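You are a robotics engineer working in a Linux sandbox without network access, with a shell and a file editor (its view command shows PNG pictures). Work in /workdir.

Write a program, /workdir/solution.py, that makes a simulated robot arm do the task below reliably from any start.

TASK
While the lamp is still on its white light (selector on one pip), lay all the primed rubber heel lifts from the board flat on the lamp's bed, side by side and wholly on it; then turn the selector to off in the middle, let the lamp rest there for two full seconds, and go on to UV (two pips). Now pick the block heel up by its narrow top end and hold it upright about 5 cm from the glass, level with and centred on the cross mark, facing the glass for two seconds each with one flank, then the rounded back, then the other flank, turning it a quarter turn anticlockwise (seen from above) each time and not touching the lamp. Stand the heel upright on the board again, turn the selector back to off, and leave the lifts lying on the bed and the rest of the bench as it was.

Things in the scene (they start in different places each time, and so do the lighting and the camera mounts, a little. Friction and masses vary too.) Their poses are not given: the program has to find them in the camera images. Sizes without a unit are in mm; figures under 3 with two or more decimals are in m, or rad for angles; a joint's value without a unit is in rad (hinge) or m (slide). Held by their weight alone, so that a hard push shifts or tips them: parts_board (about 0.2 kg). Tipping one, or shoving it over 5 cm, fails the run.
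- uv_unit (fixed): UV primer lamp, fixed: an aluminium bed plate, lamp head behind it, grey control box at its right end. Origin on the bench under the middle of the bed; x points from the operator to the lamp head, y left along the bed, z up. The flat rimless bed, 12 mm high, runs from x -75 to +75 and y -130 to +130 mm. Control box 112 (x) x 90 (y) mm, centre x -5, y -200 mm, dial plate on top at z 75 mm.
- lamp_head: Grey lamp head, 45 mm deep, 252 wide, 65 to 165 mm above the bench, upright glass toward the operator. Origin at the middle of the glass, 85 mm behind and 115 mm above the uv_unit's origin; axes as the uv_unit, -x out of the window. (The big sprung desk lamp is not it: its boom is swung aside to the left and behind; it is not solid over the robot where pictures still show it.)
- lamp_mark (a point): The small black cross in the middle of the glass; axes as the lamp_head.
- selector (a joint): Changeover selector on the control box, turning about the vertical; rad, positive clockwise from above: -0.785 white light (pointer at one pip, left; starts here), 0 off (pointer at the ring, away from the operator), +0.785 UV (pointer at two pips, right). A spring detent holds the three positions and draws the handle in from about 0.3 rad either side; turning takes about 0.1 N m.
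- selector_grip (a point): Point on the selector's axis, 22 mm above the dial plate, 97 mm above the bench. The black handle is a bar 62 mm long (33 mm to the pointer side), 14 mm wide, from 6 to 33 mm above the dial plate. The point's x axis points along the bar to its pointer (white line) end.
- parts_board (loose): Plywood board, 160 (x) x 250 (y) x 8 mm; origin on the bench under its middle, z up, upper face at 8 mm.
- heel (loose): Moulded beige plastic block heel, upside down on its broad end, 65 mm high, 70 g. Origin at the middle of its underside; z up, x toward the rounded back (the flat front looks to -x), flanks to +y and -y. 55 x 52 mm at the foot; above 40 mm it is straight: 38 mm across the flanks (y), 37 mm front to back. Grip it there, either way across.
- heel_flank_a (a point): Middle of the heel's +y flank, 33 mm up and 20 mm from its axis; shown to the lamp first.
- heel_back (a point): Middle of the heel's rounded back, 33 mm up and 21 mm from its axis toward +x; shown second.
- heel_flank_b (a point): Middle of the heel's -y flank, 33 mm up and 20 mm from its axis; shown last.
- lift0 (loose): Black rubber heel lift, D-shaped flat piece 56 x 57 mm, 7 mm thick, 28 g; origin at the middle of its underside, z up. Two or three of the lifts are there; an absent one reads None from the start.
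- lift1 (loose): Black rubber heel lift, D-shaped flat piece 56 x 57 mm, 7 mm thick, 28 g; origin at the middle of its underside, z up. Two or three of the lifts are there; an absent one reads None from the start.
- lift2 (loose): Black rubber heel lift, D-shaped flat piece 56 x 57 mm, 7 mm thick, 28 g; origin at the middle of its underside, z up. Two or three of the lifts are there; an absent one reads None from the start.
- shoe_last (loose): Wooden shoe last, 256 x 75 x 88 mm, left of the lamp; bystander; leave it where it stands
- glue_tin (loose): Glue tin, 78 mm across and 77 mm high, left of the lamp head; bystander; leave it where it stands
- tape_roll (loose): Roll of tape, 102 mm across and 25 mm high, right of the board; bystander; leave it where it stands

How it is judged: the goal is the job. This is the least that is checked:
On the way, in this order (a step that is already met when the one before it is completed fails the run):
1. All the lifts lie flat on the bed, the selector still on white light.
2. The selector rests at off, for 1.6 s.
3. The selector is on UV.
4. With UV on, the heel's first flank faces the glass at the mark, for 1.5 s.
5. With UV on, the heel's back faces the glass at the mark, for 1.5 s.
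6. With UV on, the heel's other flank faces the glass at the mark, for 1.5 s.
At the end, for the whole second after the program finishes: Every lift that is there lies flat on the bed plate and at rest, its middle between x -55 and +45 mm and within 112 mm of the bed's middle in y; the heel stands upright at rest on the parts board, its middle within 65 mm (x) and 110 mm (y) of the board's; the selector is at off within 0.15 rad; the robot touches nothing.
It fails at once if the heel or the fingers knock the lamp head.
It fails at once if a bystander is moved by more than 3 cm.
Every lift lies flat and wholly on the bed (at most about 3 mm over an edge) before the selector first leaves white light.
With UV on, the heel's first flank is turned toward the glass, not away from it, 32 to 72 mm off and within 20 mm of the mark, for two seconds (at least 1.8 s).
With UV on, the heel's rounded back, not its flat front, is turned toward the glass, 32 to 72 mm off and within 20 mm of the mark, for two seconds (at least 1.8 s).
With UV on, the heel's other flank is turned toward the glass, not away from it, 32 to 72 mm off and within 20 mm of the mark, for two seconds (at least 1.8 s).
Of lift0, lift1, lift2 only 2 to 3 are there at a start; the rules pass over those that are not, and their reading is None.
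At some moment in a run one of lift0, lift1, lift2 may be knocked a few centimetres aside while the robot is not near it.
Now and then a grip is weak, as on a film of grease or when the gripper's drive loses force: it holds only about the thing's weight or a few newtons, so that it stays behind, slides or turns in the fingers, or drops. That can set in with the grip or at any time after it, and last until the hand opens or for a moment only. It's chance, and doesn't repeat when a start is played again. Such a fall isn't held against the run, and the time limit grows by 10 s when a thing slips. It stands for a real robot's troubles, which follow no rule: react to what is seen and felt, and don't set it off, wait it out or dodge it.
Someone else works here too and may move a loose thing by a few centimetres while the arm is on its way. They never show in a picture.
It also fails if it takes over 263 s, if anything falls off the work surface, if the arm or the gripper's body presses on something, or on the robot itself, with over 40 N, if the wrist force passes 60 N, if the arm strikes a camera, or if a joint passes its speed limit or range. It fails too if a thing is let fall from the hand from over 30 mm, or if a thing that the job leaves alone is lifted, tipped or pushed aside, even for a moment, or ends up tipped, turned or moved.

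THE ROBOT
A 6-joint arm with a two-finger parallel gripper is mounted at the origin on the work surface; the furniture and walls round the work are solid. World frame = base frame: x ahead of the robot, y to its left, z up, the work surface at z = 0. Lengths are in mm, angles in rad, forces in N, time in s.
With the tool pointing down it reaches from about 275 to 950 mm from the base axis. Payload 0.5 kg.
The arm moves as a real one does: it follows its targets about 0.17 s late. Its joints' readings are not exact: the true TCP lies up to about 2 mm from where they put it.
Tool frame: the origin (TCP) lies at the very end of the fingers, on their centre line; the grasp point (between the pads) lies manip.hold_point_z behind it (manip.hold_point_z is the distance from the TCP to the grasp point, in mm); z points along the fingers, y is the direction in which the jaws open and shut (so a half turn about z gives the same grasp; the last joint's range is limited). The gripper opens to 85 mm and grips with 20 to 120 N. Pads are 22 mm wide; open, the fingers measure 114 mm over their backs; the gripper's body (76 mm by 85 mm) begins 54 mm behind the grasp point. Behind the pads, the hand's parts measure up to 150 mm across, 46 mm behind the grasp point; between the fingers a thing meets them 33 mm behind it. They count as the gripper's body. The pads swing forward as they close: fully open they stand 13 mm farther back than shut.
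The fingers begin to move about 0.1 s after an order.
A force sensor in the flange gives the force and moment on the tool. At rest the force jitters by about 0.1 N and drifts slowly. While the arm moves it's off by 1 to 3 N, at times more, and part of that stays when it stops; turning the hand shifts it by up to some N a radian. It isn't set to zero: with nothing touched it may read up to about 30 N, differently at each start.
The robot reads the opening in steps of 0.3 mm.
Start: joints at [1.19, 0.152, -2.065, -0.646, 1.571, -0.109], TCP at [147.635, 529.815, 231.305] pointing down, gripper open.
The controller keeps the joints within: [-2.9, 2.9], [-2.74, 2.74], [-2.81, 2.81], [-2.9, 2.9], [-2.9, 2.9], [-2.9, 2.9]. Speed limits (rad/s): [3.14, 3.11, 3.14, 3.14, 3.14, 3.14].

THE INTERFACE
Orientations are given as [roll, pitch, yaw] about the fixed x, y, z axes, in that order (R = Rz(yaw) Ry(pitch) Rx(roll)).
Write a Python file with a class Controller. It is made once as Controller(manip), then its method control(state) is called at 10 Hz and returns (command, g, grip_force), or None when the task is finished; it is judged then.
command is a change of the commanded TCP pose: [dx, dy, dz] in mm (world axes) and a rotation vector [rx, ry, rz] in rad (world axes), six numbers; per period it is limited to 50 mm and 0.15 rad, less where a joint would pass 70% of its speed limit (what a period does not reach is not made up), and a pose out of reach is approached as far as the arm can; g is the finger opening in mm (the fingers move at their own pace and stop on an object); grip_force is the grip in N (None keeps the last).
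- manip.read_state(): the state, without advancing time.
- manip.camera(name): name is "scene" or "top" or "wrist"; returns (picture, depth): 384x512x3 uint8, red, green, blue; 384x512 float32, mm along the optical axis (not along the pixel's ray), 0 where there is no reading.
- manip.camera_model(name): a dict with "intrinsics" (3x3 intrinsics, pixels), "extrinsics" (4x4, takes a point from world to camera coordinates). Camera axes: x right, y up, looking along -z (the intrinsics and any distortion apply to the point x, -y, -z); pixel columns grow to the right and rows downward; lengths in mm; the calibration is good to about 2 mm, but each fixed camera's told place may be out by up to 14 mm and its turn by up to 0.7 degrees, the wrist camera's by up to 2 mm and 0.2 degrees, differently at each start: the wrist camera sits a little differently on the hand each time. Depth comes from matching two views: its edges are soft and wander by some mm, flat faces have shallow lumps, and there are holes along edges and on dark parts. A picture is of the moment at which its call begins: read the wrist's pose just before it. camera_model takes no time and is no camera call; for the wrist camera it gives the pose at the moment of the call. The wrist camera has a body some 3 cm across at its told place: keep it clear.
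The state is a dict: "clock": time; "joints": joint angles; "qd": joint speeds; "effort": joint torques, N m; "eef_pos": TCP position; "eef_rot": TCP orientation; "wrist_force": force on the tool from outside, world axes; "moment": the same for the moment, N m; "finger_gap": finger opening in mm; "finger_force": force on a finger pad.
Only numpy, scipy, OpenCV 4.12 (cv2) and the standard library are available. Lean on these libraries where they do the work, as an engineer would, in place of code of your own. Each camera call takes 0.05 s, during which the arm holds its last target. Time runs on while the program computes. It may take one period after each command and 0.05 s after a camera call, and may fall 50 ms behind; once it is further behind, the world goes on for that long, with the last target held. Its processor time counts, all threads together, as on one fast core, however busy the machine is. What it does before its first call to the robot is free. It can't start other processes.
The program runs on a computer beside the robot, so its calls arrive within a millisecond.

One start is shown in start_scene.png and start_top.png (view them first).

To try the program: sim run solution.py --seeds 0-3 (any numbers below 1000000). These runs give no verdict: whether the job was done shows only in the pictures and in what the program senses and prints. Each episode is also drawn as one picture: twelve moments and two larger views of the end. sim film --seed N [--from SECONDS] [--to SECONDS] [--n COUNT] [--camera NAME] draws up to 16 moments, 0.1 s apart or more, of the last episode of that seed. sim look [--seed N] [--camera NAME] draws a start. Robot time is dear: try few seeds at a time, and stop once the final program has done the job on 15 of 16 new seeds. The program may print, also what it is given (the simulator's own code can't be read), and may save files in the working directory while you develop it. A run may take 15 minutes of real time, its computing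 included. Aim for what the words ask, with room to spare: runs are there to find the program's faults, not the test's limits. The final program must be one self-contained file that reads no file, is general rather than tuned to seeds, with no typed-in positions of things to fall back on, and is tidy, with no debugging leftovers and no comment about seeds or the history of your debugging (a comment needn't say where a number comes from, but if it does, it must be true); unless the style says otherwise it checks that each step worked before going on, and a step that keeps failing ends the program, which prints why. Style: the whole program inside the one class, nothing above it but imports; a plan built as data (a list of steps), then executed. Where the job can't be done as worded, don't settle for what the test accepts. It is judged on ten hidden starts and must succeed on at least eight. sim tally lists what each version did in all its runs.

View /workdir/start_scene.png

View /workdir/start_top.png

```bash
cd /workdir; ls -la; sim --help; sim run --help; sim look --help; sim film --help; nproc; python3 -V
```

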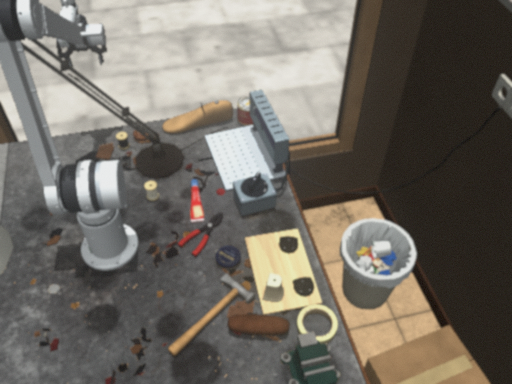

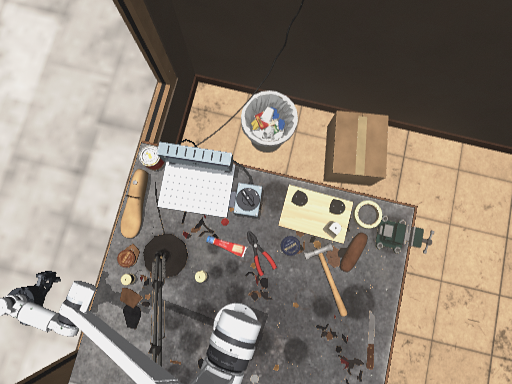

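```text
total 608
drwxr-xr-x  3 agent agent   4096 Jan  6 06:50 .
drwxr-xr-x 23 root  root    4096 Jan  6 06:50 ..
drwxr-xr-x  2 agent agent   4096 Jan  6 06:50 pics
-rw-r--r--  1 agent agent 311107 Jan  1  1970 start_scene.png
-rw-r--r--  1 agent agent 296414 Jan  1  1970 start_top.png
usage: sim [-h] {run,look,film,tally} ...

positional arguments:
  {run,look,film,tally}

options:
  -h, --help            show this help message and exit
usage: sim run [-h] [--seeds SEEDS] [--film] program

positional arguments:
  program

options:
  -h, --help     show this help message and exit
  --seeds SEEDS
  --film
usage: sim look [-h] [--seed SEED] [--camera CAMERA]

options:
  -h, --help       show this help message and exit
  --seed SEED
  --camera CAMERA
usage: sim film [-h] [--seed SEED] [--from START] [--to STOP] [--n N]
                [--camera CAMERA]

options:
  -h, --help       show this help message and exit
  --seed SEED
  --from START
  --to STOP
  --n N
  --camera CAMERA
4
Python 3.13.15
```

```bash
cd /workdir; for s in 1 2 3; do sim look --seed $s --camera top; done; sim look --seed 1 --camera wrist; ls pics; python3 -c "import matplotlib, PIL; print('ok')"; pip list 2>/dev/null
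```

```text
picture: /workdir/pics/look_1.png
picture: /workdir/pics/look_2.png
picture: /workdir/pics/look_3.png
picture: /workdir/pics/look_4.png
look_1.png
look_2.png
look_3.png
look_4.png
Traceback (most recent call last):
  File "<string>", line 1, in <module>
    import matplotlib, PIL; print('ok')
    ^^^^^^^^^^^^^^^^^^^^^^
ModuleNotFoundError: No module named 'matplotlib'
```

```bash
cd /workdir; python3 -c "
import cv2,numpy as np
ims=[cv2.imread(f'pics/look_{i}.png') for i in range(1,5)]
print([i.shape for i in ims])
ims=[cv2.resize(i,(768,576),interpolation=cv2.INTER_CUBIC) for i in ims]
cv2.imwrite('m.png',np.vstack([np.hstack(ims[:2]),np.hstack(ims[2:])]))"
```

View /workdir/m.png

```text
[(384, 512, 3), (384, 512, 3), (384, 512, 3), (384, 512, 3)]
```

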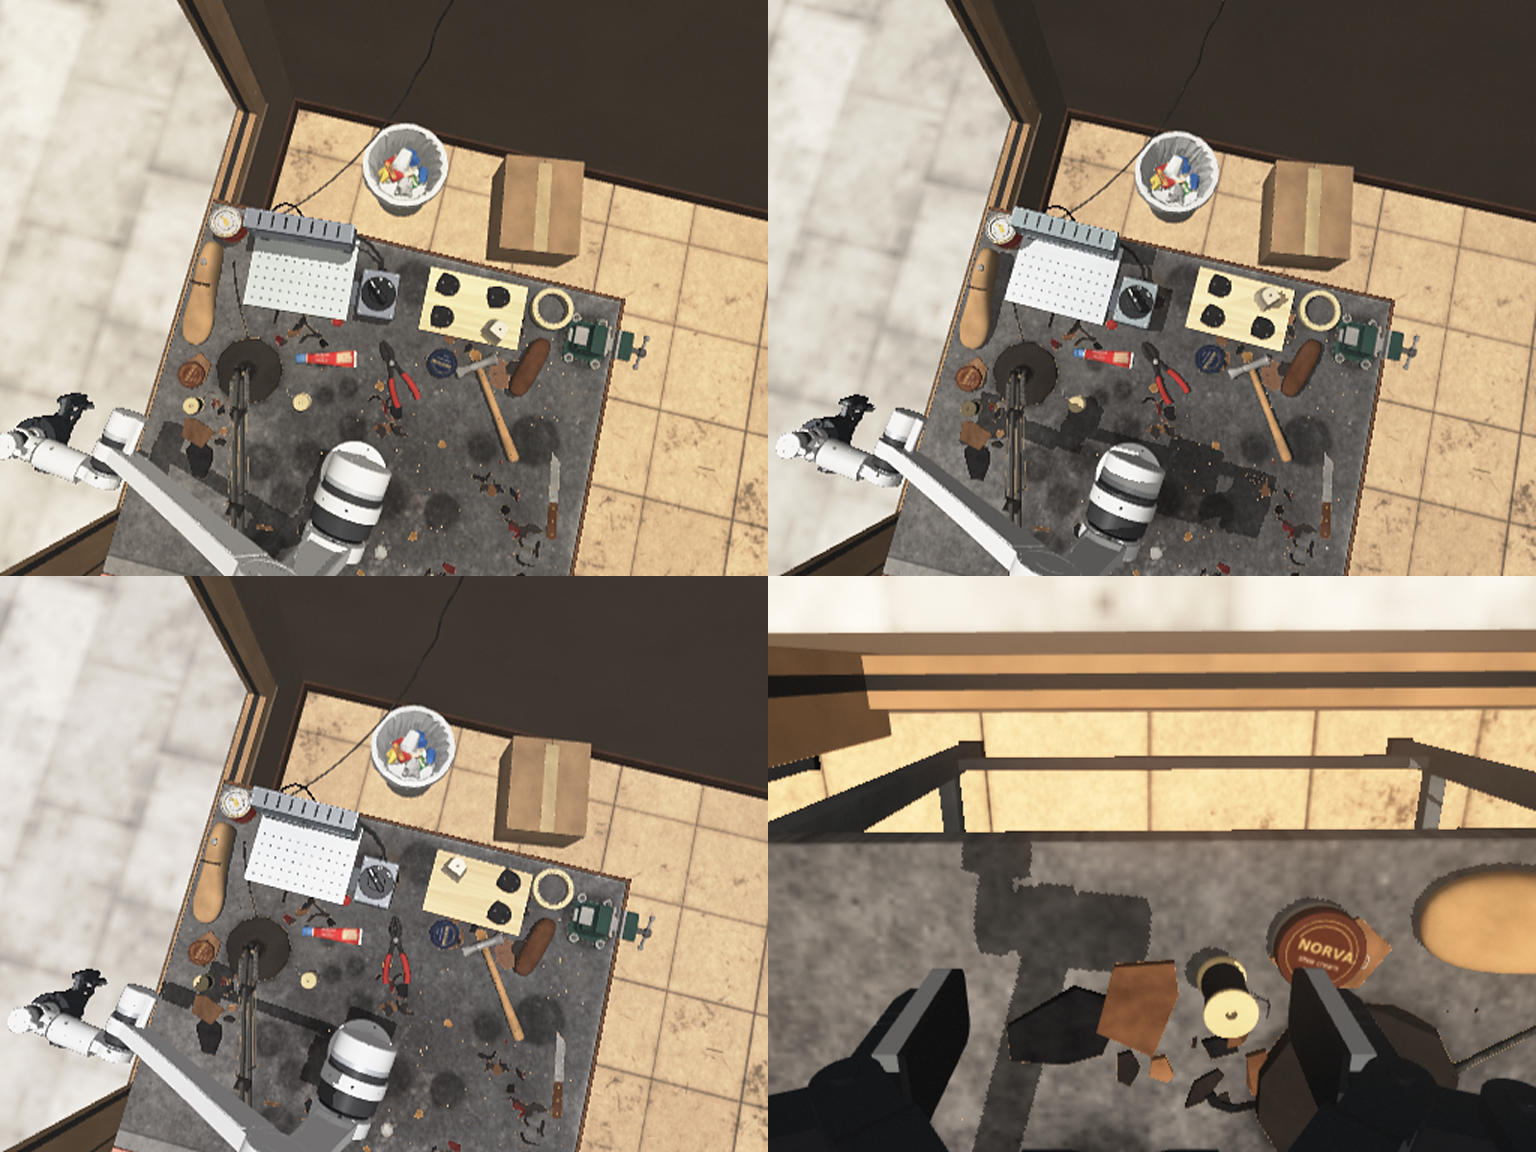

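```bash
cd /workdir; mkdir -p d; cat > probe0.py <<'E'
import numpy as np, pickle, time
class Controller:
    def __init__(s,m):
        s.m=m
    def control(s,st):
        m=s.m
        np.set_printoptions(precision=3,suppress=True)
        print(st, m.hold_point_z, [a for a in dir(m) if not a.startswith('_')])
        out={'st':st}
        for c in ('top','scene','wrist'):
            cm=m.camera_model(c); im,d=m.camera(c); out[c]=(cm,im,d)
            print(c,cm,np.linalg.inv(cm['extrinsics']))
        pickle.dump(out,open('d/p0_%d.pkl'%(time.time()*10%1e6),'wb'))
        return None
E
sim run probe0.py --seeds 1; ls d
```

```text
seed 1: ran (1.45 s)
  peaks (forces smoothed over 0.04 s; joint_speed as a share of its limit): {'wrist_N': 0.09, 'joint_speed': 0.0}
  printed:
    {'clock': 0.0, 'joints': array([ 1.19 ,  0.152, -2.066, -0.645,  1.571, -0.109]), 'qd': array([-0.   ,  0.   , -0.001, -0.   ,  0.001,  0.001]), 'effort': array([  0.028, -16.495,  12.577,  -2.058,   0.02 ,   0.026]), 'eef_pos': array([147.439, 529.337, 230.632]), 'eef_rot': array([-3.141,  0.002,  1.299]), 'wrist_force': array([ 1.117, -7.529, -3.362]), 'moment': array([-0.082,  0.027, -0.081]), 'finger_force': 0.0, 'finger_gap': 85.446} 18.700000000000003 ['Unreachable', 'camera', 'camera_model', 'hold_point_z', 'read_state']
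    top {'intrinsics': array([[371.262,   0.   , 254.483],
           [  0.   , 371.262, 190.203],
           [  0.   ,   0.   ,   1.   ]]), 'extrinsics': array([[   -0.019,    -1.   ,    -0.001,   -51.114],
           [    0.991,    -0.019,     0.134,  -444.827],
           [   -0.134,     0.001,     0.991, -1336.323],
           [    0.   ,     0.   ,     0.   ,     1.   ]])} [[  -0.019    0.991   -0.134  260.309]
     [  -1.      -0.019    0.001  -57.673]
     [  -0.001    0.134    0.991 1383.892]
     [   0.       0.       0.       1.   ]]
    scene {'intrinsics': array([[515.527,   0.   , 257.748],
           [  0.   , 515.527, 186.835],
           [  0.   ,   0.   ,   1.   ]]), 'extrinsics': array([[    0.856,    -0.518,    -0.003,  -445.316],
           [    0.385,     0.632,     0.673,  -215.169],
           [   -0.346,    -0.576,     0.74 , -1446.375],
           [    0.   ,     0.   ,     0.   ,     1.   ]])} [[   0.856    0.385   -0.346  -37.156]
     [  -0.518    0.632   -0.576 -928.252]
     [  -0.003    0.673    0.74  1213.908]
     [   0.       0.       0.       1.   ]]
    wrist {'intrinsics': array([[372.97 ,   0.   , 248.527],
           [  0.   , 372.97 , 188.211],
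           [  0.   ,   0.   ,   1.   ]]), 'extrinsics': array([[   0.963,   -0.268,    0.001,   -2.781],
           [   0.254,    0.914,   -0.316, -479.299],
           [   0.084,    0.305,    0.949, -553.181],
           [   0.   ,    0.   ,    0.   ,    1.   ]])} [[  0.963   0.254   0.084 171.184]
     [ -0.268   0.914   0.305 605.838]
     [  0.001  -0.316   0.949 373.364]
     [  0.      0.      0.      1.   ]]
1 run
p0_183756.pkl
```

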